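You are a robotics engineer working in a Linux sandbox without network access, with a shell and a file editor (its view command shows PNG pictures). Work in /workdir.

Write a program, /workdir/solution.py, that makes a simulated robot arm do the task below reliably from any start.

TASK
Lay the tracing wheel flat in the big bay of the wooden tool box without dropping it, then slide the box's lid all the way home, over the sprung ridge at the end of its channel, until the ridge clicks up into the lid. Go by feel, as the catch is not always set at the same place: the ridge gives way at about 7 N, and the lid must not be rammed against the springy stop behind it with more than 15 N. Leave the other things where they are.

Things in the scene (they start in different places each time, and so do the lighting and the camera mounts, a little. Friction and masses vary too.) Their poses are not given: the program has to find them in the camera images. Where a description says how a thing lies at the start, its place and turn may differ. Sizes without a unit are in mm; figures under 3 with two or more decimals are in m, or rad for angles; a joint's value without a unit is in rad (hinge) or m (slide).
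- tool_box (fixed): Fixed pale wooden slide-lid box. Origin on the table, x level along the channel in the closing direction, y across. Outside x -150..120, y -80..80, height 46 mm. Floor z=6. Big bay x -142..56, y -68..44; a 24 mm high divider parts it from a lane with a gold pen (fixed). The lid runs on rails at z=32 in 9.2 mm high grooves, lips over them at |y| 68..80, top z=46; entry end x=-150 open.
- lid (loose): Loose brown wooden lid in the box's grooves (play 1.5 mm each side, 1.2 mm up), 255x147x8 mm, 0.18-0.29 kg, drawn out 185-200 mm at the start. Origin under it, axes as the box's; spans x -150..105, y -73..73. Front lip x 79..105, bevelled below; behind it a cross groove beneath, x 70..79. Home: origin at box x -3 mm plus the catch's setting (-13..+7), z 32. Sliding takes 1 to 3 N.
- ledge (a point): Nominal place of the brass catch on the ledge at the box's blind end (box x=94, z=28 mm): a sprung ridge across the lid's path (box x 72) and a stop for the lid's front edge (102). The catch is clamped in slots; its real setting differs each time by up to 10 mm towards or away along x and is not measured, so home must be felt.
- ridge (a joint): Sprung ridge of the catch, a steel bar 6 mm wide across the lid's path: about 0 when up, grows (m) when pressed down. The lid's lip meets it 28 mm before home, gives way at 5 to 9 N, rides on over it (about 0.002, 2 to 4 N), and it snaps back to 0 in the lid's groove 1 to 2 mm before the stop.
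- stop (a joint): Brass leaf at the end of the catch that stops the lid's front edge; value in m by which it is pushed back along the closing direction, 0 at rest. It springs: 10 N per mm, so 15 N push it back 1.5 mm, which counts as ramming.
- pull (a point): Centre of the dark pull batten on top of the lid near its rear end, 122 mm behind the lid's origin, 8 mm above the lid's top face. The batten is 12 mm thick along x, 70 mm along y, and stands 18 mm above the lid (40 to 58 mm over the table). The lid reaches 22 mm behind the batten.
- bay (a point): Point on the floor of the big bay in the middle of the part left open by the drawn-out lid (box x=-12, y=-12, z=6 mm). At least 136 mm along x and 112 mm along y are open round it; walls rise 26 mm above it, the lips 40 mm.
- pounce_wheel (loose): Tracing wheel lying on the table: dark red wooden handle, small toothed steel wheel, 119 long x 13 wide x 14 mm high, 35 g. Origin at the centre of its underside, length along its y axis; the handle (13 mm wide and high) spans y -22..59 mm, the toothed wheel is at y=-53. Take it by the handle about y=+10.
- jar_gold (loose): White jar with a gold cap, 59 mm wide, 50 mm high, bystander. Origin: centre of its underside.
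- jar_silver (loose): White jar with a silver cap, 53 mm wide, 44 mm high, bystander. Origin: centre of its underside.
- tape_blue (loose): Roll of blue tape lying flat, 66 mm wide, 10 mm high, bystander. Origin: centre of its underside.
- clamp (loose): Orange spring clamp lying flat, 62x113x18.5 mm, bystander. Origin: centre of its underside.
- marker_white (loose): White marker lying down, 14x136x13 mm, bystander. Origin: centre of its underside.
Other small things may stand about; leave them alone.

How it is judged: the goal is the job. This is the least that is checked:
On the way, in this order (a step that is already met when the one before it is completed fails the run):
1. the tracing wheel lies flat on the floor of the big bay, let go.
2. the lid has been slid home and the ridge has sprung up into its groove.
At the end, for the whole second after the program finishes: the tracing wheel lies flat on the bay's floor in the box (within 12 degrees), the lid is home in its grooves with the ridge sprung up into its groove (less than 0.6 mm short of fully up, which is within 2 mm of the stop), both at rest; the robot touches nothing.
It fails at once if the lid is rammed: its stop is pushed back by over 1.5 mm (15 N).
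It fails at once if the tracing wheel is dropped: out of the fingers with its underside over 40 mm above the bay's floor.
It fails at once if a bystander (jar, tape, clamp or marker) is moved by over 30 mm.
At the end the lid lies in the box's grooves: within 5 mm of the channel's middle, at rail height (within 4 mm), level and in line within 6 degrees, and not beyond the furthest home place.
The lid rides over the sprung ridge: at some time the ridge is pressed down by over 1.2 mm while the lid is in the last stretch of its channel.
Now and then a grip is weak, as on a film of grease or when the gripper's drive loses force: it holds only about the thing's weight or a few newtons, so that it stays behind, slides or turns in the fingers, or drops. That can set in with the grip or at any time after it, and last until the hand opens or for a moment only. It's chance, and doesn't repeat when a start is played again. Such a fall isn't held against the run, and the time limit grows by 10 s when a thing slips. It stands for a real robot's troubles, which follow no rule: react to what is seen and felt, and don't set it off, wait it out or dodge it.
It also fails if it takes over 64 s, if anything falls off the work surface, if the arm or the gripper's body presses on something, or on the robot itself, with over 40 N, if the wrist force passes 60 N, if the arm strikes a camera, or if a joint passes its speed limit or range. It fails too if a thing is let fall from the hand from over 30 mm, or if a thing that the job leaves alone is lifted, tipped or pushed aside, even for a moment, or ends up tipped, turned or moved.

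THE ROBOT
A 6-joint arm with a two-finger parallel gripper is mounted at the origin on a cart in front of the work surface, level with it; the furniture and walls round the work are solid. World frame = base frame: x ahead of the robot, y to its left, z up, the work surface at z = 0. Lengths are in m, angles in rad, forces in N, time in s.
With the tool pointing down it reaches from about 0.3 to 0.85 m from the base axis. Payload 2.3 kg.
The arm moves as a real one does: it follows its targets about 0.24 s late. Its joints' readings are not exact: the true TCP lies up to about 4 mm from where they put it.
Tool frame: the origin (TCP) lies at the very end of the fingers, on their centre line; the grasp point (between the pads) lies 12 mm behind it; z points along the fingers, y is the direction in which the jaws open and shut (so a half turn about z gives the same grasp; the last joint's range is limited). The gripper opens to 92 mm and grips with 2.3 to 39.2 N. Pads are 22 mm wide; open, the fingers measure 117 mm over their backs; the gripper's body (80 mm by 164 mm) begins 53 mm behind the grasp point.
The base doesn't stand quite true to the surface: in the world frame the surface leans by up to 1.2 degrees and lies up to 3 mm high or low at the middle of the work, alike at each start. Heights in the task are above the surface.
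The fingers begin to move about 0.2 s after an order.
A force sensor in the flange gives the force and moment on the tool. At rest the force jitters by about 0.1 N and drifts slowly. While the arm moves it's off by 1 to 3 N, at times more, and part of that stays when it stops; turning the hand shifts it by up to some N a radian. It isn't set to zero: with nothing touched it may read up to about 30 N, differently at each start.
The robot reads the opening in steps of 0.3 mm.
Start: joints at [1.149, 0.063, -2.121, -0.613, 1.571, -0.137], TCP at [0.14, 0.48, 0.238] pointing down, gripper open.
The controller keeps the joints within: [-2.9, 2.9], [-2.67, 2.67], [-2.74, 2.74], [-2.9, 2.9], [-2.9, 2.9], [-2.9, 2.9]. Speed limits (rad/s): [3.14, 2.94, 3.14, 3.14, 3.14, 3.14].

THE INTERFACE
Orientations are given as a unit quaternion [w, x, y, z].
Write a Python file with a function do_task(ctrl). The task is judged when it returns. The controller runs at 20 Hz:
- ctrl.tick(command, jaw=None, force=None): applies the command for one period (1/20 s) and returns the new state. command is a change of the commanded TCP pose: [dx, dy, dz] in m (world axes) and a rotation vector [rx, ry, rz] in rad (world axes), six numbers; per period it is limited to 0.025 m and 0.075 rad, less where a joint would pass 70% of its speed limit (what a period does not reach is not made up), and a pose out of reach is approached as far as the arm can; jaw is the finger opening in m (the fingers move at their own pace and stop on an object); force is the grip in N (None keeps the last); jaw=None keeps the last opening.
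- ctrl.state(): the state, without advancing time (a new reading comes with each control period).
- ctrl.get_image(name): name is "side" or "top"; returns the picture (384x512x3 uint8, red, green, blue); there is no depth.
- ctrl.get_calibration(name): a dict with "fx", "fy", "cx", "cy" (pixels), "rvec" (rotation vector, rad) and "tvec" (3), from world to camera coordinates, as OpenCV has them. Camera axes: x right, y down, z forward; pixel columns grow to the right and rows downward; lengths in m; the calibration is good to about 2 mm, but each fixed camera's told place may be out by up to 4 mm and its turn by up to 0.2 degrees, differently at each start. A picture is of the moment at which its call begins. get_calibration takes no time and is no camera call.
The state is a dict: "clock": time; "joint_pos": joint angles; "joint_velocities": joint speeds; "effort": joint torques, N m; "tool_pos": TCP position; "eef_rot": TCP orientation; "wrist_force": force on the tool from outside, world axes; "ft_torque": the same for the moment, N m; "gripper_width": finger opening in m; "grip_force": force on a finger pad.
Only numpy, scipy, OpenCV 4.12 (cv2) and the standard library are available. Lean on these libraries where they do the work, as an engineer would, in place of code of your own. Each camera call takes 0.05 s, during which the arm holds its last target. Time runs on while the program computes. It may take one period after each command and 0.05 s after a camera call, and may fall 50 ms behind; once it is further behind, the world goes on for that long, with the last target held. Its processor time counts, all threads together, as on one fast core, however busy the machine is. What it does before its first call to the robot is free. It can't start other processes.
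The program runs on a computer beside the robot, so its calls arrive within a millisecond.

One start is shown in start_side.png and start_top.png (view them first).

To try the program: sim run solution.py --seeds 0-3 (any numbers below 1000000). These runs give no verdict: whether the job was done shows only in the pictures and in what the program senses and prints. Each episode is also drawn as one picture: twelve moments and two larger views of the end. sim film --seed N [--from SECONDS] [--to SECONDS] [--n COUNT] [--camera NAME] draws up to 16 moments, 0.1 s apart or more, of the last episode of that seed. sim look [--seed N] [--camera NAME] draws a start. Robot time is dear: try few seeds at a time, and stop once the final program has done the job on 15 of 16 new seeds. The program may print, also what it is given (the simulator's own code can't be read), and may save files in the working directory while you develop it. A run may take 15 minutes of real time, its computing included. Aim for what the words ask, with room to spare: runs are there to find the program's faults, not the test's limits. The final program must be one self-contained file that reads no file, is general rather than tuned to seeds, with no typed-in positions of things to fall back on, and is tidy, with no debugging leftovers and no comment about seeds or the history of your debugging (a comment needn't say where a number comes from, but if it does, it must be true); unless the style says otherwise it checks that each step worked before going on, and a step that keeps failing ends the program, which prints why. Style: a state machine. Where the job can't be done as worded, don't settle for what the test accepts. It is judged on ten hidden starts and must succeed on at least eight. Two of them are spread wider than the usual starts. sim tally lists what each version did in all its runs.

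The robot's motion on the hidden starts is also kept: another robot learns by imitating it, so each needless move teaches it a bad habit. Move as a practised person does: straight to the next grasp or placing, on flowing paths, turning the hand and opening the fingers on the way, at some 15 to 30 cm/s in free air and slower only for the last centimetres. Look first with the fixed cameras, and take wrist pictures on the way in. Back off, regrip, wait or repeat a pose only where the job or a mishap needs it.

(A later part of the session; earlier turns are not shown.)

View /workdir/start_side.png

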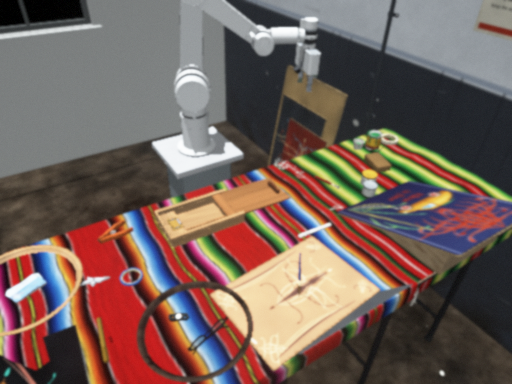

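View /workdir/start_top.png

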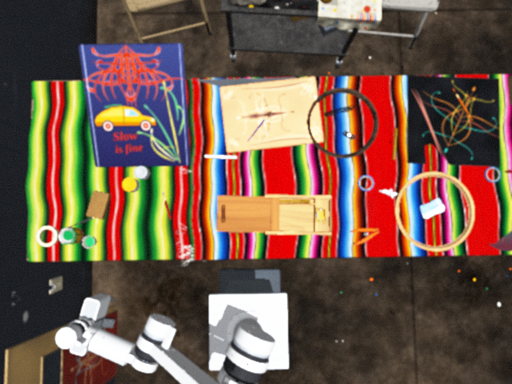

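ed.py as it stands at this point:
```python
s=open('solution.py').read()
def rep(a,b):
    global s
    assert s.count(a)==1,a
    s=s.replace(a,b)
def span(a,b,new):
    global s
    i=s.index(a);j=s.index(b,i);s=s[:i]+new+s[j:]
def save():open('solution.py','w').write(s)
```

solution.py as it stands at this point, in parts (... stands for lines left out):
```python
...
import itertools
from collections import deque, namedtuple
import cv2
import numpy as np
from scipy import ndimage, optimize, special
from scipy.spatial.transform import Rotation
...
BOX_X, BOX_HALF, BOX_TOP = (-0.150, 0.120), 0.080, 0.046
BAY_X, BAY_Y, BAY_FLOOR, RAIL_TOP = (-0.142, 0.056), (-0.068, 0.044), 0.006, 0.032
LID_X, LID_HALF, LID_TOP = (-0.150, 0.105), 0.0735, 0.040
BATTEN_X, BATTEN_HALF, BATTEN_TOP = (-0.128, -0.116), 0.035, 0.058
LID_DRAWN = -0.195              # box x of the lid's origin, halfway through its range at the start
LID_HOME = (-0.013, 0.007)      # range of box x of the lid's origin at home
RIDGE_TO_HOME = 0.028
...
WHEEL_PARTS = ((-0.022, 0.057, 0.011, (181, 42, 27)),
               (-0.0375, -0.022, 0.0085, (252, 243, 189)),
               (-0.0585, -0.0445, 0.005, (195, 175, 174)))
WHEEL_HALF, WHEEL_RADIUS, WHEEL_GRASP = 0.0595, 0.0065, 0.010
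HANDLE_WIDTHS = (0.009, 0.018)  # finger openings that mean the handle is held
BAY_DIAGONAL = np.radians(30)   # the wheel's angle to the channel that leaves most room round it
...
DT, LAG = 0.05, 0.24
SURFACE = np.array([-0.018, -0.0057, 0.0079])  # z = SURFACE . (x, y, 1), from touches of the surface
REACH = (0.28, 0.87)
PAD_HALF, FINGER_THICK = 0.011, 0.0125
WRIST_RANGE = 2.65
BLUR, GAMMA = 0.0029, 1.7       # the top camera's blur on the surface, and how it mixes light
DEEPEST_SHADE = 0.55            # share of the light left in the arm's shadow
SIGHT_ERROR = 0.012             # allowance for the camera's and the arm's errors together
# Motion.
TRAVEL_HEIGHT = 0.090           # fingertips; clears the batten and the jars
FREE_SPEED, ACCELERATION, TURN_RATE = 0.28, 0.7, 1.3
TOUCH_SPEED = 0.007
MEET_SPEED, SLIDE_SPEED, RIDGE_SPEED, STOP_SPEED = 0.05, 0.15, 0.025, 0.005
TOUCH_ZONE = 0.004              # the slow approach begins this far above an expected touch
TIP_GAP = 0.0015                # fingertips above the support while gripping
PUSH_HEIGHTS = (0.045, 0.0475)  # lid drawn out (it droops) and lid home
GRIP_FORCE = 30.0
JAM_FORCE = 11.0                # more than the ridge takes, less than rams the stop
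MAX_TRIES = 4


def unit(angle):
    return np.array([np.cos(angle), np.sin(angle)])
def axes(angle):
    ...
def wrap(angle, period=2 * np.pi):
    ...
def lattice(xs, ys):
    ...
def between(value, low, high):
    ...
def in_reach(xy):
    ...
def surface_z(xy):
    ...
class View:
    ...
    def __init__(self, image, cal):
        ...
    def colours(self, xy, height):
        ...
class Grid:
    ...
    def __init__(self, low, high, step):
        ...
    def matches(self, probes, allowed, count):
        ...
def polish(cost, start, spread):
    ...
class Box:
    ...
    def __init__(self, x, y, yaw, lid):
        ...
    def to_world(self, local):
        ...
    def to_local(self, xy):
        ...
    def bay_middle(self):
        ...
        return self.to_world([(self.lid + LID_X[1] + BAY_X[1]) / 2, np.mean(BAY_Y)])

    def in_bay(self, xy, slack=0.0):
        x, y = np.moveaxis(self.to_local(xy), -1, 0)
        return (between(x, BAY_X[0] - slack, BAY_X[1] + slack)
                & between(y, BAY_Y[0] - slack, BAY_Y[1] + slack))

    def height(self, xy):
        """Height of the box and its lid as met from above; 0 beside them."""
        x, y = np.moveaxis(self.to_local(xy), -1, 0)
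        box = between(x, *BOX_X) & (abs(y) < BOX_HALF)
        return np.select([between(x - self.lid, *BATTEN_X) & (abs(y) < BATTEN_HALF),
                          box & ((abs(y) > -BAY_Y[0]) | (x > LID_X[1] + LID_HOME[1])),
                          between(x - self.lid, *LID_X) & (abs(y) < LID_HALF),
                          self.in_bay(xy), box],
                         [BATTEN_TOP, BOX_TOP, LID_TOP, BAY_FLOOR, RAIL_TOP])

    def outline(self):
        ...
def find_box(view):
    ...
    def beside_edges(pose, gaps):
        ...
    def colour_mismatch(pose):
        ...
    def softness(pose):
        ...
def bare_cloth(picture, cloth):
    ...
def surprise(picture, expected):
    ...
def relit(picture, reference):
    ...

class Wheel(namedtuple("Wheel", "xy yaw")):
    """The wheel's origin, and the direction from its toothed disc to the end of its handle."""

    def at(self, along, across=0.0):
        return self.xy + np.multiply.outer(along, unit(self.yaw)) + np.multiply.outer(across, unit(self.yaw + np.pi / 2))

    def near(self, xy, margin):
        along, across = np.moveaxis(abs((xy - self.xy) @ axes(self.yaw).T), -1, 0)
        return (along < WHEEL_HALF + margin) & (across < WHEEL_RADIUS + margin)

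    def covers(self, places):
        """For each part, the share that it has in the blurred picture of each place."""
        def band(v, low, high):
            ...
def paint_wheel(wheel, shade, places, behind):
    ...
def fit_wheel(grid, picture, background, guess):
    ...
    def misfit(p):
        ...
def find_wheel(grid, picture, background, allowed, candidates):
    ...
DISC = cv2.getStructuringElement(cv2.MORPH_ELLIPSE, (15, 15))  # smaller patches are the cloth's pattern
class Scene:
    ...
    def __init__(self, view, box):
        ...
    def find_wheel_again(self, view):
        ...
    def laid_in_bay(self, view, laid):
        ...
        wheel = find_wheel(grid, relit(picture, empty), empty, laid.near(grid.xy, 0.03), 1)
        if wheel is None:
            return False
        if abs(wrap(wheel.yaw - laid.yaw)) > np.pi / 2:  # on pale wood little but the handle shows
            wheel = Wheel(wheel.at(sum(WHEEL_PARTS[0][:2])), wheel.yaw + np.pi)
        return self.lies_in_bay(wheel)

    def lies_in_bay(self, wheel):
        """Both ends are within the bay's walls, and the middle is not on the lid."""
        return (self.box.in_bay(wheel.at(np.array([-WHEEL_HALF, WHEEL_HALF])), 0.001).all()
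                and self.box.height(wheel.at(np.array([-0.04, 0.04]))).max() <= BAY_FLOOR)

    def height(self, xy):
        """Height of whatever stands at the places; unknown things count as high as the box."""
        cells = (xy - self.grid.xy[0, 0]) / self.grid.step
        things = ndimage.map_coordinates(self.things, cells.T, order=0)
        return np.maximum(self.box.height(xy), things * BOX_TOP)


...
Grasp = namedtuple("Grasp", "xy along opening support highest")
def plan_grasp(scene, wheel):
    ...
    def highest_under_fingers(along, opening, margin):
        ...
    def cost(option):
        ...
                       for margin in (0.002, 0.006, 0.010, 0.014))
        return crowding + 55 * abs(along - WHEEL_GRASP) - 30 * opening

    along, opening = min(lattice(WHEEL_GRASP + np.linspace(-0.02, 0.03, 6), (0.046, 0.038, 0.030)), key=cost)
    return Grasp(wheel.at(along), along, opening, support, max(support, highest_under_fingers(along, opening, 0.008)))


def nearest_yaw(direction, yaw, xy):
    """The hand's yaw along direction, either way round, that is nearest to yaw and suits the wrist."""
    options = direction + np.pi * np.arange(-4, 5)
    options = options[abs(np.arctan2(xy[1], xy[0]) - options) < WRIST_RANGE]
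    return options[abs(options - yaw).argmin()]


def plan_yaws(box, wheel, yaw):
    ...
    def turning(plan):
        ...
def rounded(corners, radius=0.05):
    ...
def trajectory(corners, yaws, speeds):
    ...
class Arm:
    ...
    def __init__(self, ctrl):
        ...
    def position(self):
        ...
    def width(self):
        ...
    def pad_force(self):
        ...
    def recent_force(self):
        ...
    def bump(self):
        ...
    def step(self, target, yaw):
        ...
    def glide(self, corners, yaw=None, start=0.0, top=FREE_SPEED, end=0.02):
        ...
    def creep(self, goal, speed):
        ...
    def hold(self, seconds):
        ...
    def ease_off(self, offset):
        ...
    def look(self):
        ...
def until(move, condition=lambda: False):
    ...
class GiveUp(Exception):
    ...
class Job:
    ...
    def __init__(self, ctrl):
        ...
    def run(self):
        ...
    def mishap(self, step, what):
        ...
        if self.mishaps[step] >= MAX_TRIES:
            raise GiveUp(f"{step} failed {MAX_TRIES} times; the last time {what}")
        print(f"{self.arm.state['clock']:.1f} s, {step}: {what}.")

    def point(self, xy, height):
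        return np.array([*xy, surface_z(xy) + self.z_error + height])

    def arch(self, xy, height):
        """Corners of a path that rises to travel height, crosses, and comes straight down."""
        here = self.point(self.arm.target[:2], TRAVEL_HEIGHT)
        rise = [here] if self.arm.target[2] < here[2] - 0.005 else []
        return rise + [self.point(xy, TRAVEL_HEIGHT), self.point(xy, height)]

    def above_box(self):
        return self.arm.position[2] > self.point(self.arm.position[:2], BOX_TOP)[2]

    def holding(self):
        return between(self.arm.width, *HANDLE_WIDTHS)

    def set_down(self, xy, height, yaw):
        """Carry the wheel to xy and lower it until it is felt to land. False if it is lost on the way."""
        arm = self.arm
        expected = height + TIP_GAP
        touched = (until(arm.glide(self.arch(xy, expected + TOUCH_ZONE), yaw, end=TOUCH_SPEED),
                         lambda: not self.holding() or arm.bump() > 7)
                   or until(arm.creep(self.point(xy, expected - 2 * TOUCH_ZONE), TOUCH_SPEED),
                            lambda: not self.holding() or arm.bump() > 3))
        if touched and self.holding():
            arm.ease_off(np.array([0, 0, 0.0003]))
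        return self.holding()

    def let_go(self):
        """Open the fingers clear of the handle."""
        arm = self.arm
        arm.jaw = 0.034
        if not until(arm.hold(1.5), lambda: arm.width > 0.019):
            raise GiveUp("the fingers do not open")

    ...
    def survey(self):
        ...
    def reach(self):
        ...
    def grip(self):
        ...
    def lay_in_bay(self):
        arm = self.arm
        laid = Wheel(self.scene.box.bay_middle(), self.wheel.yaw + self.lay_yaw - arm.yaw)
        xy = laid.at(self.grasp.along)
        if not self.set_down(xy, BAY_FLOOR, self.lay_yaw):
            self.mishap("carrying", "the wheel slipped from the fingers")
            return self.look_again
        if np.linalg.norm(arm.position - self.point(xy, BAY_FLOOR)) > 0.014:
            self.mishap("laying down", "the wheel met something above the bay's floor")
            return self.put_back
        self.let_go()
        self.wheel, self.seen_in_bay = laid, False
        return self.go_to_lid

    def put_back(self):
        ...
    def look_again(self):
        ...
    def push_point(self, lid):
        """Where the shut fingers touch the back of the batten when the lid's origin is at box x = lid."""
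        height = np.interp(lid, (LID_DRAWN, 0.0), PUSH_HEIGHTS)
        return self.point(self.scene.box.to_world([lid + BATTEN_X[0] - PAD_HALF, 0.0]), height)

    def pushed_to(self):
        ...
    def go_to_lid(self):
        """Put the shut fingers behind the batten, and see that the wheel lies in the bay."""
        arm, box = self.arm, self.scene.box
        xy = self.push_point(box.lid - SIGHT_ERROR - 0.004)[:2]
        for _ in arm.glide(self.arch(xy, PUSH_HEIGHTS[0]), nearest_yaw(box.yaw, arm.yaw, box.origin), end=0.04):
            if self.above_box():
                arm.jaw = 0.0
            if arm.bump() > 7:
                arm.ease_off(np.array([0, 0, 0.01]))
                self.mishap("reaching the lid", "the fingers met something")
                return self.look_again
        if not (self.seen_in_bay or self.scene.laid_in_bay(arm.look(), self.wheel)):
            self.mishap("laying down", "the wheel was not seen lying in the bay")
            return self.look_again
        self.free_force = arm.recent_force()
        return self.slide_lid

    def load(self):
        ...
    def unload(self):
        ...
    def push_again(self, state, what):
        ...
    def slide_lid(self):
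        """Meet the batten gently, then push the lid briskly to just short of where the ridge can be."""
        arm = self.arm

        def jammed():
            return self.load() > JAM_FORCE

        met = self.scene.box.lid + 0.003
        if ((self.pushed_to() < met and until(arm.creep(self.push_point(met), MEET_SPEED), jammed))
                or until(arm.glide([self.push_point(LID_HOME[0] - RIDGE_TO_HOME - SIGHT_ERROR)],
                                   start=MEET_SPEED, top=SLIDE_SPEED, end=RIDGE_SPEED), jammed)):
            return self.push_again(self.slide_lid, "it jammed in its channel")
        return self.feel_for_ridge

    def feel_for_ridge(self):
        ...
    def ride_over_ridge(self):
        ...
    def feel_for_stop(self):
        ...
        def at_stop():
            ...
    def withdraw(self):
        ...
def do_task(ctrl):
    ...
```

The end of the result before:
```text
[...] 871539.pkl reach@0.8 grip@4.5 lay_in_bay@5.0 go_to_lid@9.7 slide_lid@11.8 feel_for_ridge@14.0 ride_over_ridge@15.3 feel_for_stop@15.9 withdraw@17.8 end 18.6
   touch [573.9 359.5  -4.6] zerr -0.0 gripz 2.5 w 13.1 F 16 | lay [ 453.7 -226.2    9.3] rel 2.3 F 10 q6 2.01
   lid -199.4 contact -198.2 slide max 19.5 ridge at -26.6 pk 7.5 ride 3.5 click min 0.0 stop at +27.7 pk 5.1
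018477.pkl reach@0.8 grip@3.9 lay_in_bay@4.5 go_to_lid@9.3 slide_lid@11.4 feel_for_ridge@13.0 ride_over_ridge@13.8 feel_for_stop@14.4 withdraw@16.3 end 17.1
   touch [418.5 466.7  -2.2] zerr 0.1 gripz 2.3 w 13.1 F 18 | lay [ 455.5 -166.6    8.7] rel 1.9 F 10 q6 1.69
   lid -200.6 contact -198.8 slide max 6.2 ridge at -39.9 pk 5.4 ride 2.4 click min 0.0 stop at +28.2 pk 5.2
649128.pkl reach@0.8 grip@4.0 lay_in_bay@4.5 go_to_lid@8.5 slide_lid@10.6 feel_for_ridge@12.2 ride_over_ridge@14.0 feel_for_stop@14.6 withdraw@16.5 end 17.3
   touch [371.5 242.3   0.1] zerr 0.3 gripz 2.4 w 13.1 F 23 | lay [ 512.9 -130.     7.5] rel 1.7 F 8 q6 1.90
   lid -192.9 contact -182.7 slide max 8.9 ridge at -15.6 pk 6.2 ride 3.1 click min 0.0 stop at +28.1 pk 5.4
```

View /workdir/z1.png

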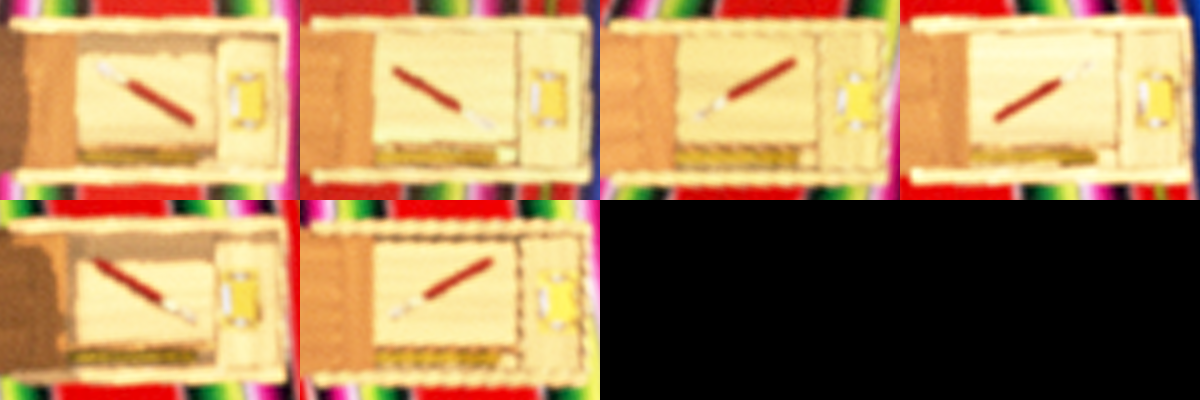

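```bash
cd /workdir; python3 an.py 3 slide_lid | grep -v "^   "
```

```text
871539.pkl reach@0.8 grip@4.5 lay_in_bay@5.0 go_to_lid@9.7 slide_lid@11.8 feel_for_ridge@14.0 ride_over_ridge@15.3 feel_for_stop@15.9 withdraw@17.8 end 18.6
slide_lid 11.75 [-352.    -0.    44.2] [-351.9   -1.1   54.4] [ 0.4  0.2 -1.6] 0.5 0.0
slide_lid 11.8 [-349.6   -0.    44.3] [-352.5   -1.4   50.6] [-0.9  0.5 -1.7] 0.5 0.0
slide_lid 11.85 [-347.2   -0.    44.3] [-352.6   -1.3   48.2] [ 0.   0.3 -1.6] 0.5 0.0
slide_lid 11.9 [-344.9    0.    44.3] [-352.5   -1.    47.1] [ 0.   0.6 -1. ] 0.5 0.0
slide_lid 11.95 [-342.5    0.    44.3] [-351.8   -0.4   46.7] [ 0.6  1.1 -1.1] 0.5 0.0
slide_lid 12.0 [-340.1   -0.    44.3] [-350.3    0.4   46.8] [-0.5  0.9 -1.3] 0.5 0.0
slide_lid 12.05 [-337.7   -0.    44.3] [-348.5    1.2   47.1] [-0.8 -0.1 -1. ] 0.5 0.0
slide_lid 12.1 [-335.4   -0.    44.3] [-346.4    1.8   47.2] [-0.6  0.3 -0.6] 0.5 0.0
slide_lid 12.15 [-332.1   -0.    44.4] [-344.1    1.8   47. ] [-0.4  0.3 -0.8] 0.5 0.0
slide_lid 12.2 [-327.2    0.    44.5] [-341.7    1.5   46.6] [-1.   0.5 -0.7] 0.5 0.0
slide_lid 12.25 [-320.7   -0.    44.6] [-339.2    1.1   46.2] [-0.3  0.4 -0.1] 0.5 0.0
slide_lid 12.3 [-313.4   -0.    44.7] [-337.2    1.    46. ] [-1.6  9.4  2.4] 0.5 4.3
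slide_lid 12.35 [-306.1   -0.    44.8] [-334.4    1.2   46.1] [-1.2 13.   4.5] 0.5 6.0
slide_lid 12.4 [-330.1   -0.    44.8] [-330.8    1.5   46.2] [-1.3 17.6  8.4] 0.5 8.6
slide_lid 12.45 [-330.1   -0.    44.8] [-326.8    1.9   46.5] [-0.7 19.   9.3] 0.5 9.8
slide_lid 12.5 [-330.1   -0.    44.8] [-325.3    2.    46.7] [-1.3 16.8  8.4] 0.5 8.4
slide_lid 12.55 [-330.1   -0.    44.8] [-325.4    1.9   46.8] [ 0.2 10.3  4.3] 0.5 4.7
slide_lid 12.6 [-330.1   -0.    44.8] [-325.4    1.5   46.5] [ 0.3  2.1 -0.1] 0.5 0.8
slide_lid 12.65 [-330.1   -0.    44.8] [-326.     0.9   46.1] [-0.4 -0.3 -1.1] 0.5 0.0
slide_lid 12.7 [-330.1   -0.    44.8] [-327.     0.6   45.9] [-1.   0.1 -1. ] 0.5 0.0
slide_lid 12.75 [-330.1   -0.    44.8] [-327.9    0.3   45.8] [-0.5 -0.5 -1. ] 0.5 0.0
slide_lid 12.8 [-330.1   -0.    44.8] [-328.5    0.1   45.7] [-0.9  0.1 -0.3] 0.5 0.0
slide_lid 12.85 [-326.8   -0.    44.9] [-329.1   -0.    45.6] [-0.7  0.1 -0.8] 0.5 0.0
slide_lid 12.9 [-321.9   -0.    45. ] [-329.4   -0.1   45.5] [-0.6  0.8 -1.1] 0.5 0.0
slide_lid 12.95 [-315.2   -0.    45.1] [-329.4   -0.1   45.5] [-0.1  0.6 -1.3] 0.5 0.0
slide_lid 13.0 [-307.8    0.    45.2] [-328.4   -0.    45.5] [-0.9  0.8 -1.2] 0.5 0.0
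slide_lid 13.05 [-300.5   -0.    45.3] [-325.9    0.3   45.5] [-0.5  1.1 -1.1] 0.5 0.0
slide_lid 13.1 [-293.1   -0.    45.4] [-322.6    0.7   45.4] [-0.9  6.7  1.8] 0.5 3.0
slide_lid 13.15 [-285.8   -0.    45.5] [-318.1    1.1   45.6] [-0.1  9.7  3.6] 0.5 4.6
slide_lid 13.2 [-278.4   -0.    45.6] [-312.     1.2   45.7] [-1.   6.6  2.1] 0.5 2.7
slide_lid 13.25 [-271.    -0.    45.7] [-305.2    0.9   45.5] [-1.8  3.8  0.8] 0.5 1.9
slide_lid 13.3 [-263.7   -0.    45.8] [-298.1    0.7   45.4] [-1.7  2.7  0.8] 0.5 1.5
slide_lid 13.35 [-256.3   -0.    45.9] [-290.7    0.6   45.5] [-0.6  1.9  1.4] 0.5 1.2
slide_lid 13.4 [-249.   -0.   46.] [-283.4    0.5   45.5] [-1.7  1.9  1.1] 0.5 1.0
slide_lid 13.45 [-241.6   -0.    46.1] [-276.     0.5   45.7] [-0.5  1.8  0.2] 0.5 0.8
slide_lid 13.5 [-234.2    0.    46.2] [-268.7    0.6   45.8] [ 0.5  3.1 -0.3] 0.5 0.6
slide_lid 13.55 [-226.9    0.    46.4] [-261.3    0.6   46. ] [-1.4  0.8 -2. ] 0.5 0.5
slide_lid 13.6 [-219.5   -0.    46.5] [-253.9    0.5   46.2] [-0.4  0.7 -2.2] 0.5 0.4
slide_lid 13.65 [-212.2   -0.    46.6] [-246.7    0.    46.1] [ 0.4  1.4 -0.6] 0.5 0.4
slide_lid 13.7 [-206.     0.    46.7] [-239.4   -0.4   46. ] [-1.   1.3 -0.6] 0.5 0.5
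slide_lid 13.75 [-201.4   -0.    46.7] [-232.2   -0.4   46. ] [-2.  -0.   0.9] 0.5 0.4
slide_lid 13.8 [-197.9   -0.    46.8] [-225.    -0.5   46.1] [-1.3  0.8 -0.2] 0.5 0.3
slide_lid 13.85 [-195.3    0.    46.8] [-218.3   -0.4   46.2] [-0.8 -0.6 -2. ] 0.5 0.3
slide_lid 13.9 [-193.4    0.    46.8] [-212.4   -0.2   46.5] [-1.1  0.5 -2. ] 0.5 0.3
slide_lid 13.95 [-192.     0.    46.9] [-207.3   -0.    46.7] [-0.8  0.9 -1. ] 0.5 0.3
018477.pkl reach@0.8 grip@3.9 lay_in_bay@4.5 go_to_lid@9.3 slide_lid@11.4 feel_for_ridge@13.0 ride_over_ridge@13.8 feel_for_stop@14.4 withdraw@16.3 end 17.1
slide_lid 11.37 [-353.2   -0.    44.1] [-353.1   -1.1   54.2] [ 2.3 -6.7  0. ] 0.5 0.0
slide_lid 11.42 [-350.8   -0.    44.1] [-353.6   -1.4   50.4] [ 1.7 -7.   0.1] 0.5 0.0
slide_lid 11.47 [-348.5   -0.    44.1] [-353.8   -1.3   48.1] [ 2.3 -7.  -0.2] 0.5 0.0
slide_lid 11.52 [-346.1   -0.    44.1] [-353.7   -0.9   46.9] [ 2.2 -7.5  0.7] 0.5 0.0
slide_lid 11.57 [-343.7   -0.    44.1] [-353.    -0.2   46.7] [ 1.9 -6.4  0.3] 0.5 0.0
slide_lid 11.62 [-341.3   -0.    44.2] [-351.7    0.8   46.9] [ 2.  -6.2 -0. ] 0.5 0.0
slide_lid 11.67 [-339.    -0.    44.2] [-349.9    1.5   47.1] [ 2.7 -6.5  0.8] 0.5 0.0
slide_lid 11.72 [-336.6   -0.    44.2] [-347.8    1.8   47.1] [ 1.9 -6.9 -0.2] 0.5 0.0
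slide_lid 11.77 [-333.3   -0.    44.2] [-345.5    1.6   46.8] [ 2.4 -7.4 -0.1] 0.5 0.0
slide_lid 11.82 [-328.4   -0.    44.3] [-343.1    1.2   46.3] [ 2.  -7.   1.6] 0.5 0.0
slide_lid 11.87 [-321.8   -0.    44.4] [-340.5    0.9   45.9] [ 1.7 -6.8  0. ] 0.5 0.0
slide_lid 11.92 [-314.4   -0.    44.5] [-337.8    0.7   45.6] [ 2.  -2.6  1.6] 0.5 2.1
slide_lid 11.97 [-307.1   -0.    44.7] [-334.7    0.9   45.7] [0.9 0.7 3.2] 0.5 3.1
slide_lid 12.02 [-299.8   -0.    44.8] [-330.     0.9   45.5] [ 0.4 -1.4  2.1] 0.5 2.1
slide_lid 12.07 [-292.5   -0.    44.9] [-324.2    0.7   45.1] [ 1.4 -5.   1.6] 0.5 1.5
slide_lid 12.12 [-285.2   -0.    45. ] [-317.6    0.5   44.9] [ 1.6 -4.5  2.3] 0.5 1.2
slide_lid 12.17 [-277.8   -0.    45.2] [-310.7    0.3   44.8] [ 1.3 -4.7  1.1] 0.5 0.9
slide_lid 12.22 [-270.5   -0.    45.3] [-303.6    0.2   44.9] [ 1.5 -5.5  1.2] 0.5 0.7
slide_lid 12.27 [-263.2   -0.    45.4] [-296.3    0.2   45.1] [ 1.5 -5.7  0.7] 0.5 0.6
slide_lid 12.32 [-255.9   -0.    45.5] [-289.1    0.3   45.2] [ 1.5 -5.5  0.2] 0.5 0.5
slide_lid 12.37 [-248.5   -0.    45.6] [-281.8    0.3   45.4] [ 2.3 -5.9  0.1] 0.5 0.4
slide_lid 12.42 [-241.2   -0.    45.8] [-274.6    0.3   45.5] [ 2.4 -5.9  1.2] 0.5 0.4
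slide_lid 12.47 [-233.9   -0.    45.9] [-267.3    0.3   45.6] [ 1.6 -7.3  0.4] 0.5 0.3
slide_lid 12.52 [-226.6   -0.    46. ] [-260.     0.2   45.7] [ 2.6 -7.5  1.4] 0.5 0.3
slide_lid 12.57 [-219.3   -0.    46.1] [-252.6    0.2   45.8] [ 1.8 -6.9  1.3] 0.5 0.3
slide_lid 12.62 [-212.    -0.    46.3] [-245.3    0.2   45.9] [ 1.2 -7.   0.4] 0.5 0.4
slide_lid 12.67 [-205.9   -0.    46.4] [-238.     0.2   46. ] [ 1.8 -8.1  0.2] 0.5 0.2
slide_lid 12.72 [-201.3   -0.    46.4] [-230.7    0.2   46.2] [ 1.9 -6.2  1.5] 0.5 0.2
slide_lid 12.77 [-197.9   -0.    46.5] [-223.7    0.2   46.4] [ 2.  -6.6  1.3] 0.5 0.2
slide_lid 12.82 [-195.3   -0.    46.5] [-217.1    0.1   46.5] [ 1.5 -6.6  0.2] 0.5 0.2
slide_lid 12.87 [-193.4   -0.    46.6] [-211.4   -0.    46.7] [ 1.7 -6.3  1.2] 0.5 0.2
slide_lid 12.92 [-192.    -0.    46.6] [-206.6   -0.4   46.7] [ 1.7 -6.1  0.8] 0.5 0.2
649128.pkl reach@0.8 grip@4.0 lay_in_bay@4.5 go_to_lid@8.5 slide_lid@10.6 feel_for_ridge@12.2 ride_over_ridge@14.0 feel_for_stop@14.6 withdraw@16.5 end 17.3
slide_lid 10.64 [-345.5   -0.    43.6] [-345.3   -0.9   54.1] [-0.8  0.6  0.3] 0.5 0.0
slide_lid 10.69 [-343.2   -0.    43.6] [-345.9   -1.    50.3] [-0.4 -0.3 -0.4] 0.5 0.0
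slide_lid 10.74 [-340.8   -0.    43.6] [-346.    -0.9   47.9] [ 0.7  0.2 -0.8] 0.5 0.0
slide_lid 10.79 [-338.4   -0.    43.7] [-346.    -0.6   46.6] [-0.1  0.7 -0.2] 0.5 0.0
slide_lid 10.84 [-336.    -0.    43.7] [-345.4    0.    46.3] [-0.1  1.1 -0.3] 0.5 0.0
slide_lid 10.89 [-333.7   -0.    43.7] [-344.1    0.9   46.5] [0.4 0.7 0.2] 0.5 0.0
slide_lid 10.94 [-331.3   -0.    43.7] [-342.3    1.6   46.7] [0.6 1.3 0.5] 0.5 0.0
slide_lid 10.99 [-328.9   -0.    43.7] [-340.1    1.8   46.7] [ 0.8  1.1 -0.2] 0.5 0.0
slide_lid 11.04 [-325.7   -0.    43.8] [-337.8    1.6   46.4] [0.1 0.9 0.5] 0.5 0.0
slide_lid 11.09 [-320.7   -0.    43.8] [-335.4    1.2   45.9] [ 0.8 -0.2  0.1] 0.5 0.0
slide_lid 11.14 [-314.1   -0.    43.9] [-332.8    0.9   45.4] [-0.8  1.   0.1] 0.5 0.0
slide_lid 11.19 [-306.8    0.    44.1] [-329.8    0.7   45.1] [ 0.4  0.2 -0.2] 0.5 0.0
slide_lid 11.24 [-299.5   -0.    44.2] [-326.     0.6   44.8] [0.2 0.1 0. ] 0.5 0.0
slide_lid 11.29 [-292.2    0.    44.3] [-321.7    0.5   44.5] [-1.   5.9  2.6] 0.5 3.1
slide_lid 11.34 [-284.9   -0.    44.4] [-317.2    0.8   44.7] [-1.4  9.3  5.4] 0.5 4.4
slide_lid 11.39 [-277.6   -0.    44.5] [-310.9    0.9   44.8] [-1.   5.1  3.6] 0.5 2.3
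slide_lid 11.44 [-270.3    0.    44.6] [-303.9    0.8   44.7] [-1.1  4.4  2.4] 0.5 1.6
slide_lid 11.49 [-263.     0.    44.7] [-296.7    0.6   44.6] [-1.   2.5  1.4] 0.5 1.2
slide_lid 11.54 [-255.7   -0.    44.8] [-289.3    0.4   44.6] [-1.7  0.9  1.1] 0.5 0.9
slide_lid 11.59 [-248.4    0.    44.9] [-281.9    0.3   44.7] [0.7 2.8 0.6] 0.5 0.8
slide_lid 11.64 [-241.1    0.    45.1] [-274.5    0.3   44.8] [0.1 2.5 0.7] 0.5 0.6
slide_lid 11.69 [-233.8   -0.    45.2] [-267.2    0.4   45. ] [0.4 1.5 0.8] 0.5 0.5
slide_lid 11.74 [-226.5    0.    45.3] [-259.9    0.5   45.1] [0.  0.8 0.8] 0.5 0.4
slide_lid 11.79 [-219.1    0.    45.4] [-252.7    0.5   45.3] [0.6 0.4 0.5] 0.5 0.4
slide_lid 11.84 [-211.9   -0.    45.5] [-245.4    0.5   45.4] [ 0.6  1.  -0.9] 0.5 0.3
slide_lid 11.89 [-205.8    0.    45.6] [-238.1    0.5   45.5] [0.3 1.9 0.3] 0.5 0.3
slide_lid 11.94 [-201.3    0.    45.7] [-230.9    0.5   45.7] [-0.1  1.7 -0.5] 0.5 0.2
slide_lid 11.99 [-197.9    0.    45.7] [-223.9    0.6   45.8] [-0.1 -0.3  0.9] 0.5 0.2
slide_lid 12.04 [-195.3    0.    45.8] [-217.3    0.6   46. ] [-0.6  0.8 -0. ] 0.5 0.2
slide_lid 12.09 [-193.4    0.    45.8] [-211.6    0.5   46.1] [-0.5  0.5 -0.1] 0.5 0.2
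slide_lid 12.14 [-192.     0.    45.8] [-206.7    0.5   46.2] [ 0.1  1.3 -0.6] 0.5 0.2
```

```bash
cd /workdir; python3 - <<'E'
from ed import *
rep("PUSH_HEIGHTS = (0.045, 0.0475)  # lid drawn out (it droops) and lid home\n","""# (lid's travel, fingertips' height). The drawn-out lid droops and rises as it goes in; fingers
# that did not rise faster would hold it down by friction and wedge it in its grooves.
PUSH_PATH = ((-0.016, 0.041), (0.0, 0.0445), (0.02, 0.048), (0.045, 0.0495), (0.14, 0.0505))
""")
rep("""        height = np.interp(lid, (LID_DRAWN, 0.0), PUSH_HEIGHTS)
        return self.point(self.scene.box.to_world([lid""","""        box = self.scene.box
        height = np.interp(lid - box.lid, *zip(*PUSH_PATH))
        return self.point(box.to_world([lid""")
rep("""        xy = self.push_point(box.lid - SIGHT_ERROR - 0.004)[:2]
        for _ in arm.glide(self.arch(xy, PUSH_HEIGHTS[0]), nearest_yaw(box.yaw, arm.yaw, box.origin), end=0.04):
""","""        travel, height = PUSH_PATH[0]
        xy = self.push_point(box.lid + travel)[:2]
        for _ in arm.glide(self.arch(xy, height), nearest_yaw(box.yaw, arm.yaw, box.origin), end=0.03):
""")
span("        arm = self.arm\n\n        def jammed","        return self.feel_for_ridge",'''        arm, drawn = self.arm, self.scene.box.lid
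        lids = [drawn + travel for travel, _ in PUSH_PATH[1:-1]] + [LID_HOME[0] - RIDGE_TO_HOME - SIGHT_ERROR]
        for leg, speeds in ((lids[:2], (0.03, MEET_SPEED, MEET_SPEED)),
                            (lids[2:], (MEET_SPEED, SLIDE_SPEED, RIDGE_SPEED))):
            corners = [self.push_point(lid) for lid in leg if lid > self.pushed_to()]
            if corners and until(arm.glide(corners, None, *speeds), lambda: self.load() > JAM_FORCE):
                return self.push_again(self.slide_lid, "it jammed in its channel")
''')
save()
E
cat > fault.py <<'E'

_MODE=open('/workdir/mode.txt').read().split()
def _fault(s,tag,jaw,force):
    j=s.job
    if tag=='lay_in_bay' and not getattr(s,'done',0):
        if not hasattr(s,'mode'):
            w=j.scene.first_wheel; s.mode=_MODE[int(w.yaw*1000)%len(_MODE)]; print('FAULT',s.mode)
        x=j.scene.box.to_local(j.arm.position[:2])[0]
        if s.mode=='stay' or (s.mode[0]=='x' and x>float(s.mode[1:])):
            s.n=getattr(s,'n',0)+1
            if s.n<5:return .022,force
            if s.n==12:s.done=1
    return jaw,force
E
cat solution.py tail.py > dev.py; sim run dev.py --seeds 3,14 | grep -v drawn; python3 an.py 2
cat solution.py tail.py fault.py > devf.py; echo x-0.33 > mode.txt; sim run devf.py --seeds 5;  echo stay > mode.txt; sim run devf.py --seeds 6; echo x-0.17 > mode.txt; sim run devf.py --seeds 7; python3 an.py 3
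```

```text
seed 3: ran (26.34 s, 0.99 s of it while the program computed)
  peaks (forces smoothed over 0.04 s; joint_speed as a share of its limit): {'wrist_N': 14.78, 'joint_speed': 0.37}
  printed:
    5.3 s, carrying: the wheel slipped from the fingers.
    The wheel lies in the bay and the lid is home.
    /workdir/data/run_1799216949254919699.pkl
seed 14: ran (18.84 s, 0.64 s of it while the program computed)
  peaks (forces smoothed over 0.04 s; joint_speed as a share of its limit): {'wrist_N': 19.44, 'joint_speed': 0.33}
  printed:
    The wheel lies in the bay and the lid is home.
    /workdir/data/run_1799216938741283059.pkl
2 run
283059.pkl reach@0.7 grip@3.9 lay_in_bay@4.4 go_to_lid@8.4 slide_lid@10.6 feel_for_ridge@12.4 ride_over_ridge@14.2 feel_for_stop@14.8 withdraw@16.7 end 17.5
   touch [371.5 242.3   0.1] zerr 0.3 gripz 2.4 w 13.1 F 23 | lay [ 512.9 -130.     7.5] rel 1.7 F 9 q6 1.90
   lid -192.9 contact -184.5 slide max 2.5 ridge at -15.6 pk 5.9 ride 3.0 click min 0.0 stop at +28.1 pk 5.2
919699.pkl reach@0.7 grip@4.4 lay_in_bay@4.9 look_again@5.3 reach@8.0 grip@11.2 lay_in_bay@11.8 go_to_lid@16.4 slide_lid@18.5 feel_for_ridge@20.4 ride_over_ridge@21.7 feel_for_stop@22.3 withdraw@24.2 end 25.0
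   touch [572.5 360.2  -4.6] zerr -0.1 gripz 2.5 w 13.3 F 16 | lay [ 453.7 -226.2    9.2] rel 2.3 F 9 q6 2.01
   lid -199.4 contact -198.2 slide max 1.3 ridge at -26.7 pk 6.8 ride 3.5 click min 0.0 stop at +27.9 pk 5.6
seed 5: ran (25.27 s, 1.18 s of it while the program computed)
  peaks (forces smoothed over 0.04 s; joint_speed as a share of its limit): {'wrist_N': 19.59, 'joint_speed': 0.42}
  printed:
    FAULT x-0.33
    6.7 s, carrying: the wheel slipped from the fingers.
    The wheel lies in the bay and the lid is home.
    /workdir/data/run_1799216985599433794.pkl
seed 5 drawn, picture: /workdir/pics/film_17_5.png
1 run
seed 6: ran (24.96 s, 1.11 s of it while the program computed)
  peaks (forces smoothed over 0.04 s; joint_speed as a share of its limit): {'wrist_N': 19.68, 'joint_speed': 0.42}
  printed:
    FAULT stay
    5.1 s, carrying: the wheel slipped from the fingers.
    The wheel lies in the bay and the lid is home.
    /workdir/data/run_1799217017388450311.pkl
seed 6 drawn, picture: /workdir/pics/film_18_6.png
1 run
seed 7: ran (17.25 s, 1.0 s of it while the program computed)
  peaks (forces smoothed over 0.04 s; joint_speed as a share of its limit): {'wrist_N': 19.34, 'joint_speed': 0.4}
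  printed:
    FAULT x-0.17
    7.2 s, carrying: the wheel slipped from the fingers.
    13.2 s, sliding the lid: it stuck on the ridge.
    14.2 s, sliding the lid: it stuck on the ridge.
    15.1 s, sliding the lid: it stuck on the ridge.
    Giving up: sliding the lid failed 4 times; the last time it stuck on the ridge.
    /workdir/data/run_1799217044038203393.pkl
seed 7 drawn, picture: /workdir/pics/film_19_7.png
1 run
433794.pkl reach@0.9 grip@4.6 lay_in_bay@5.1 look_again@6.7 reach@8.7 grip@11.6 lay_in_bay@12.1 go_to_lid@15.6 slide_lid@17.9 feel_for_ridge@19.7 ride_over_ridge@20.6 feel_for_stop@21.2 withdraw@23.1 end 24.0
   touch [511.5  27.6  36.8] zerr 0.1 gripz 2.2 w 13.1 F 21 | lay [ 467.1 -191.     6.3] rel -0.3 F 8 q6 2.53
   lid -199.2 contact -195.9 slide max 1.5 ridge at -37.4 pk 5.6 ride 2.8 click min 0.0 stop at +28.3 pk 5.7
450311.pkl reach@0.8 grip@4.3 lay_in_bay@4.8 look_again@5.1 reach@7.3 grip@10.0 lay_in_bay@10.6 go_to_lid@14.9 slide_lid@17.1 feel_for_ridge@18.9 ride_over_ridge@20.3 feel_for_stop@20.9 withdraw@22.8 end 23.7
   touch [450.3 236.7  -1.7] zerr 0.0 gripz 2.4 w 19.8 F 22 | lay [ 478.9 -276.9    8.8] rel 2.0 F 9 q6 1.97
   lid -190.9 contact -189.6 slide max 1.7 ridge at -24.1 pk 6.1 ride 2.9 click min 0.0 stop at +28.1 pk 5.6
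203393.pkl reach@0.8 grip@4.6 lay_in_bay@5.1 look_again@7.3 go_to_lid@9.4 slide_lid@11.2 feel_for_ridge@12.9 ride_over_ridge@13.2 end 15.9
   touch [575.5 251.7  -4. ] zerr 0.0 gripz 2.4 w 13.1 F 18 | lay [564.  127.5  88.5] rel 85.5 F 2 q6 1.48
numpy/_core/fromnumeric.py:3860: RuntimeWarning: Mean of empty slice.
  return _methods._mean(a, axis=axis, dtype=dtype,
numpy/_core/_methods.py:144: RuntimeWarning: invalid value encountered in scalar divide
  ret = ret.dtype.type(ret / rcount)
Traceback (most recent call last):
  File "/workdir/an.py", line 17, in <module>
    print('   lid %.1f contact %.1f slide max %.1f ridge at %.1f pk %.1f ride %.1f click min %.1f stop at +%.1f pk %.1f'%(b.lid*1e3,x[np.argmax(pad>.3)],m(-300,R-5).max(),R,m(R-2,R+8).max(),np.median(m(R+9,R+20)),pad[:x.argmax()][x[:x.argmax()]>R+20].min(),x.max()-R,m(R+24,99).max()))
                                                                                                                                                                                                                     ~~~~~~~~~~~~~~~~~~~~~~~~~~~~~~~~~~~~~~~~~^^
ValueError: zero-size array to reduction operation minimum which has no identity
```

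```bash
cd /workdir; sim film --seed 7 --from 7 --to 14 --n 8 --camera side; cat > t5.py <<'E'
import pickle,glob,sys
from solution import *
d=pickle.load(open(sorted(glob.glob('data/run_*'))[-int(sys.argv[1])],'rb'));b=Box(*d['box']);sc=Scene(View(d['ims'][0][1],d['cal']),b);T=[]
for t,im in d['ims'][1:]:
    v=View(im,d['cal']);w=sc.find_wheel_again(v);print(t,w and (b.to_local(w.at(np.array([-.0595,0,.0595]))).round(3).tolist(),sc.lies_in_bay(w)),b.lid+.105)
    gg=Grid((-.15,-.45),(.15,.2),.0007);T.append(np.uint8(v.colours(b.to_world(gg.xy[...,::-1]),.012)))
cv2.imwrite('z1.png',np.vstack(T)[...,::-1])
E
python3 t5.py 1
```

View /workdir/z1.png

View /workdir/pics/film_19_7.png

```text
picture: /workdir/pics/part_0_7.png
9.0083 ([[-0.103, -0.038], [-0.05, -0.011], [0.003, 0.016]], np.True_) -0.09168418676464928
```

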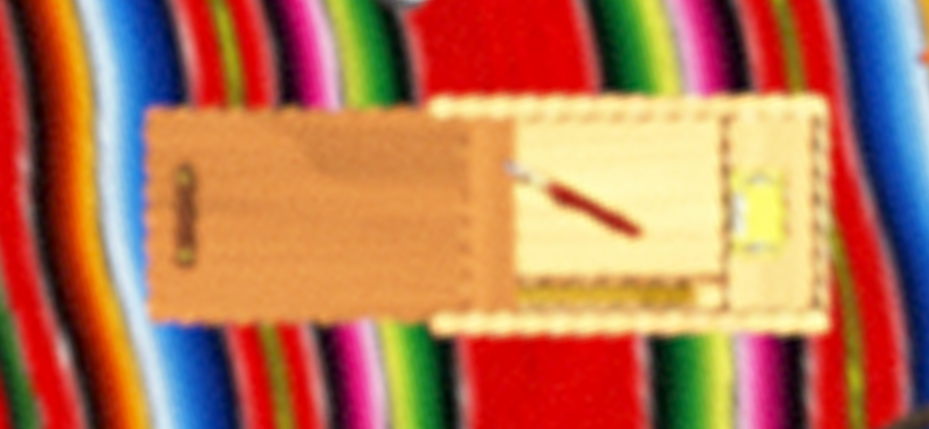

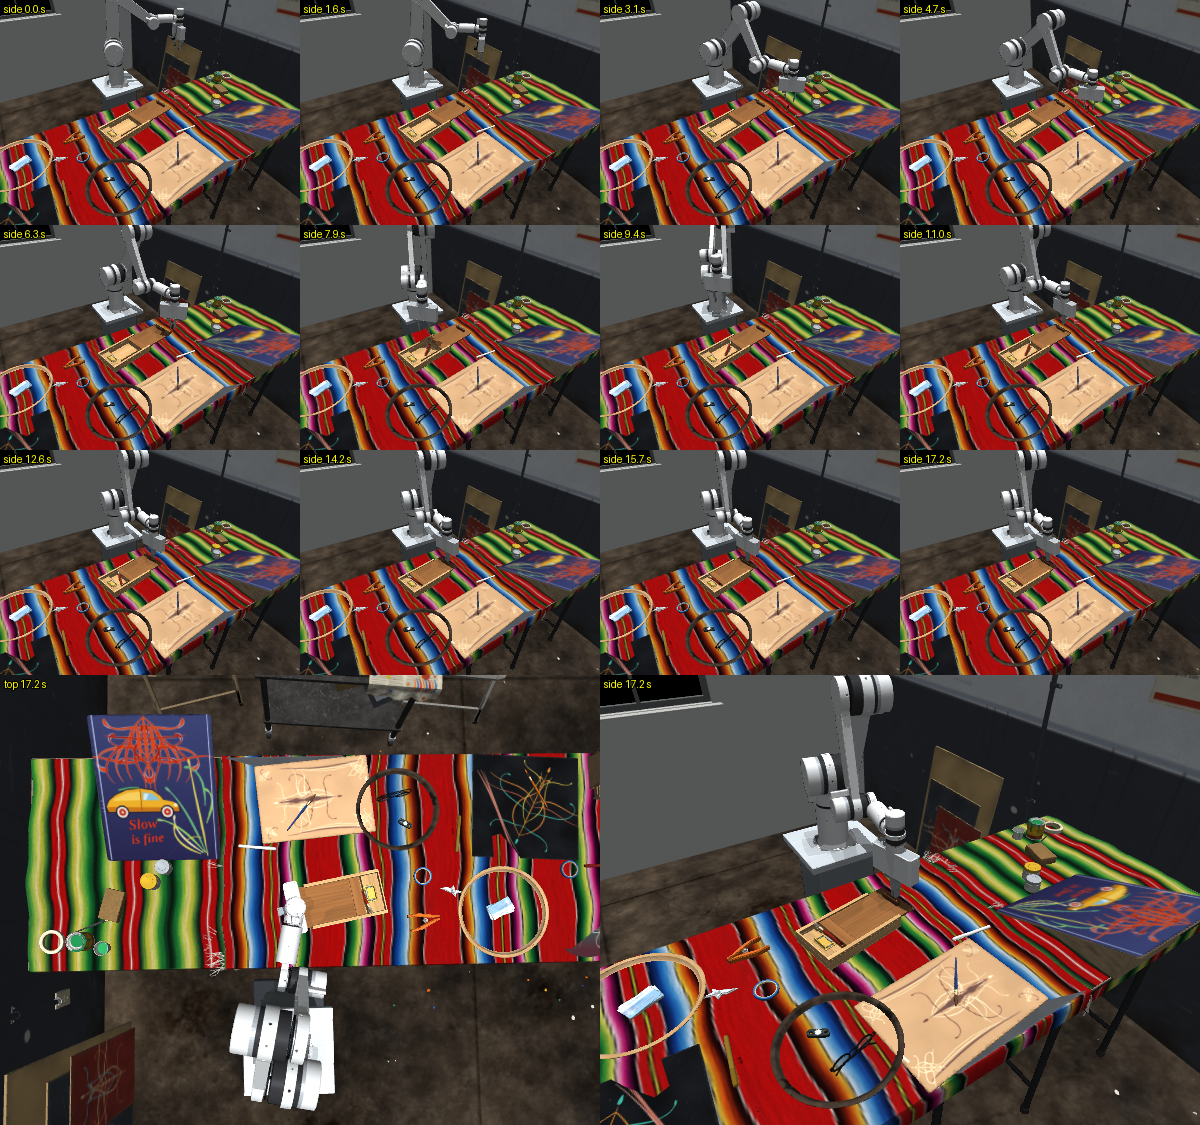

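```bash
cd /workdir; python3 - <<'E'
from ed import *
span("    def lies_in_bay","    def height(self, xy):\n        \"\"\"Height of whatever",'''    def lies_in_bay(self, wheel):
        """Both ends are within the bay's walls and clear of the lid, so it can only lie flat."""
        return self.box.in_bay(wheel.axis(), 0.001).all() and not self.box.at_lid(wheel.axis(), 0.003).any()

''')
rep("    def height(self, xy):\n        \"\"\"Height of the box",'''    def at_lid(self, xy, slack=0.0):
        x, y = np.moveaxis(self.to_local(xy), -1, 0)
        return between(x - self.lid, LID_X[0] - slack, LID_X[1] + slack) & (abs(y) < LID_HALF + slack)

    def height(self, xy):
        """Height of the box''')
rep("""                          between(x - self.lid, *LID_X) & (abs(y) < LID_HALF),
                          self.in_bay(xy), box],""","""                          self.at_lid(xy), self.in_bay(xy), box],""")
rep("    def near(self, xy, margin):","""    def axis(self):
        return self.at(np.linspace(-WHEEL_HALF, WHEEL_HALF, 13))

    def near(self, xy, margin):""")
rep("def nearest_yaw(",'''def clearing_shift(box, wheel, grasp):
    """The least level shift that takes the wheel's ends out from under the lid's edge before it is lifted."""
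    if grasp.support < LID_TOP:
        directions = [box.axes[0]] if box.in_bay(wheel.xy) else [*box.axes, *-box.axes]
        for distance, direction in itertools.product(np.arange(0, 0.05, 0.005), directions):
            if not box.at_lid(wheel.axis() + distance * direction, SIGHT_ERROR).any():
                return distance * direction
    return np.zeros(2)


def nearest_yaw(''')
span("    def arch(self","    def above_box",'''    def arch(self, xy, height, shift=(0.0, 0.0)):
        """Corners of a path that rises to travel height, after a low shift if any, crosses and comes straight down."""
        here = self.arm.target
        corners = [here + (*shift, 0.008)] if np.any(shift) else []
        top = self.point(here[:2] + shift, TRAVEL_HEIGHT)
        if here[2] < top[2] - 0.005:
            corners.append(top)
        return corners + [self.point(xy, TRAVEL_HEIGHT), self.point(xy, height)]

''')
rep("def set_down(self, xy, height, yaw):","def set_down(self, xy, height, yaw, shift=(0.0, 0.0)):")
rep("self.arch(xy, expected + TOUCH_ZONE), yaw","self.arch(xy, expected + TOUCH_ZONE, shift), yaw")
rep("self.set_down(xy, BAY_FLOOR, self.lay_yaw):","self.set_down(xy, BAY_FLOOR, self.lay_yaw, clearing_shift(self.scene.box, self.wheel, self.grasp)):")
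save()
E
cat solution.py tail.py fault.py > devf.py; echo x-0.17 > mode.txt; sim run devf.py --seeds 7;python3 t5.py 1; cp z1.png z2.png;  echo x-0.10 > mode.txt; sim run devf.py --seeds 8; python3 t5.py 1; cp z1.png z3.png; echo x-0.43 > mode.txt; sim run devf.py --seeds 2; python3 t5.py 1; cp z1.png z4.png; python3 an.py 3; python3 -c "
import cv2,numpy as np
I=[cv2.imread(f'z{i}.png') for i in (2,3,4)];h=max(i.shape[0] for i in I)
cv2.imwrite('z2.png',cv2.resize(np.hstack([np.pad(i,((0,h-i.shape[0]),(0,0),(0,0))) for i in I]),None,fx=.6,fy=.6))"
```

View /workdir/z2.png

```text
seed 7: ran (25.18 s, 0.98 s of it while the program computed)
  peaks (forces smoothed over 0.04 s; joint_speed as a share of its limit): {'wrist_N': 16.57, 'joint_speed': 0.4}
  printed:
    FAULT x-0.17
    7.2 s, carrying: the wheel slipped from the fingers.
    The wheel lies in the bay and the lid is home.
    /workdir/data/run_1799217149252244638.pkl
seed 7 drawn, picture: /workdir/pics/film_20_7.png
1 run
8.9667 ([[-0.102, -0.037], [-0.049, -0.01], [0.004, 0.017]], False) -0.09168418676464928
17.8333 ([[-0.075, -0.04], [-0.024, -0.01], [0.027, 0.021]], True) -0.09168418676464928
seed 8: ran (18.67 s, 1.02 s of it while the program computed)
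  peaks (forces smoothed over 0.04 s; joint_speed as a share of its limit): {'wrist_N': 18.46, 'joint_speed': 0.42}
  printed:
    FAULT x-0.10
    7.3 s, carrying: the wheel slipped from the fingers.
    The wheel lies in the bay and the lid is home.
    /workdir/data/run_1799217179036414071.pkl
seed 8 drawn, picture: /workdir/pics/film_21_8.png
1 run
9.15 ([[0.054, -0.009], [-0.0, 0.015], [-0.055, 0.038]], True) -0.08132516499288804
seed 2: ran (25.77 s, 1.02 s of it while the program computed)
  peaks (forces smoothed over 0.04 s; joint_speed as a share of its limit): {'wrist_N': 21.72, 'joint_speed': 0.42}
  printed:
    FAULT x-0.43
    6.3 s, carrying: the wheel slipped from the fingers.
    The wheel lies in the bay and the lid is home.
    /workdir/data/run_1799217212817270653.pkl
seed 2 drawn, picture: /workdir/pics/film_22_2.png
1 run
7.925 ([[-0.437, -0.07], [-0.435, -0.011], [-0.433, 0.049]], np.False_) -0.08951221597832469
17.975 ([[-0.074, -0.039], [-0.023, -0.009], [0.028, 0.021]], True) -0.08951221597832469
244638.pkl reach@0.7 grip@4.5 lay_in_bay@5.1 look_again@7.2 reach@9.4 grip@12.3 lay_in_bay@12.7 go_to_lid@15.7 slide_lid@17.9 feel_for_ridge@19.7 ride_over_ridge@20.6 feel_for_stop@21.2 withdraw@23.0 end 23.9
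   touch [ 526.6 -183.     5.2] zerr 0.0 gripz 2.2 w 13.1 F 18 | lay [ 531.5 -214.     6.6] rel 1.0 F 7 q6 1.48
   lid -196.7 contact -193.0 slide max 2.0 ridge at -36.5 pk 5.8 ride 2.6 click min 0.0 stop at +27.7 pk 4.9
414071.pkl reach@0.8 grip@4.4 lay_in_bay@5.0 look_again@7.4 go_to_lid@9.5 slide_lid@11.4 feel_for_ridge@13.1 ride_over_ridge@14.1 feel_for_stop@14.7 withdraw@16.5 end 17.4
   touch [546.3 339.3  -4.1] zerr -0.2 gripz 2.4 w 13.1 F 19 | lay [ 496.2 -106.9   74.2] rel 68.8 F 3 q6 1.82
   lid -186.3 contact -185.2 slide max 3.2 ridge at -36.4 pk 5.4 ride 2.3 click min 0.0 stop at +28.0 pk 4.9
270653.pkl reach@0.8 grip@4.0 lay_in_bay@4.6 look_again@6.4 reach@8.3 grip@11.3 lay_in_bay@11.8 go_to_lid@15.8 slide_lid@18.0 feel_for_ridge@19.8 ride_over_ridge@21.1 feel_for_stop@21.7 withdraw@23.6 end 24.5
   touch [497.4 191.4  -2.5] zerr -0.2 gripz 2.3 w 13.1 F 20 | lay [ 518.6 -235.     7.8] rel 2.1 F 8 q6 1.58
   lid -194.5 contact -188.5 slide max 1.0 ridge at -27.8 pk 5.8 ride 2.8 click min 0.0 stop at +28.1 pk 5.3
```

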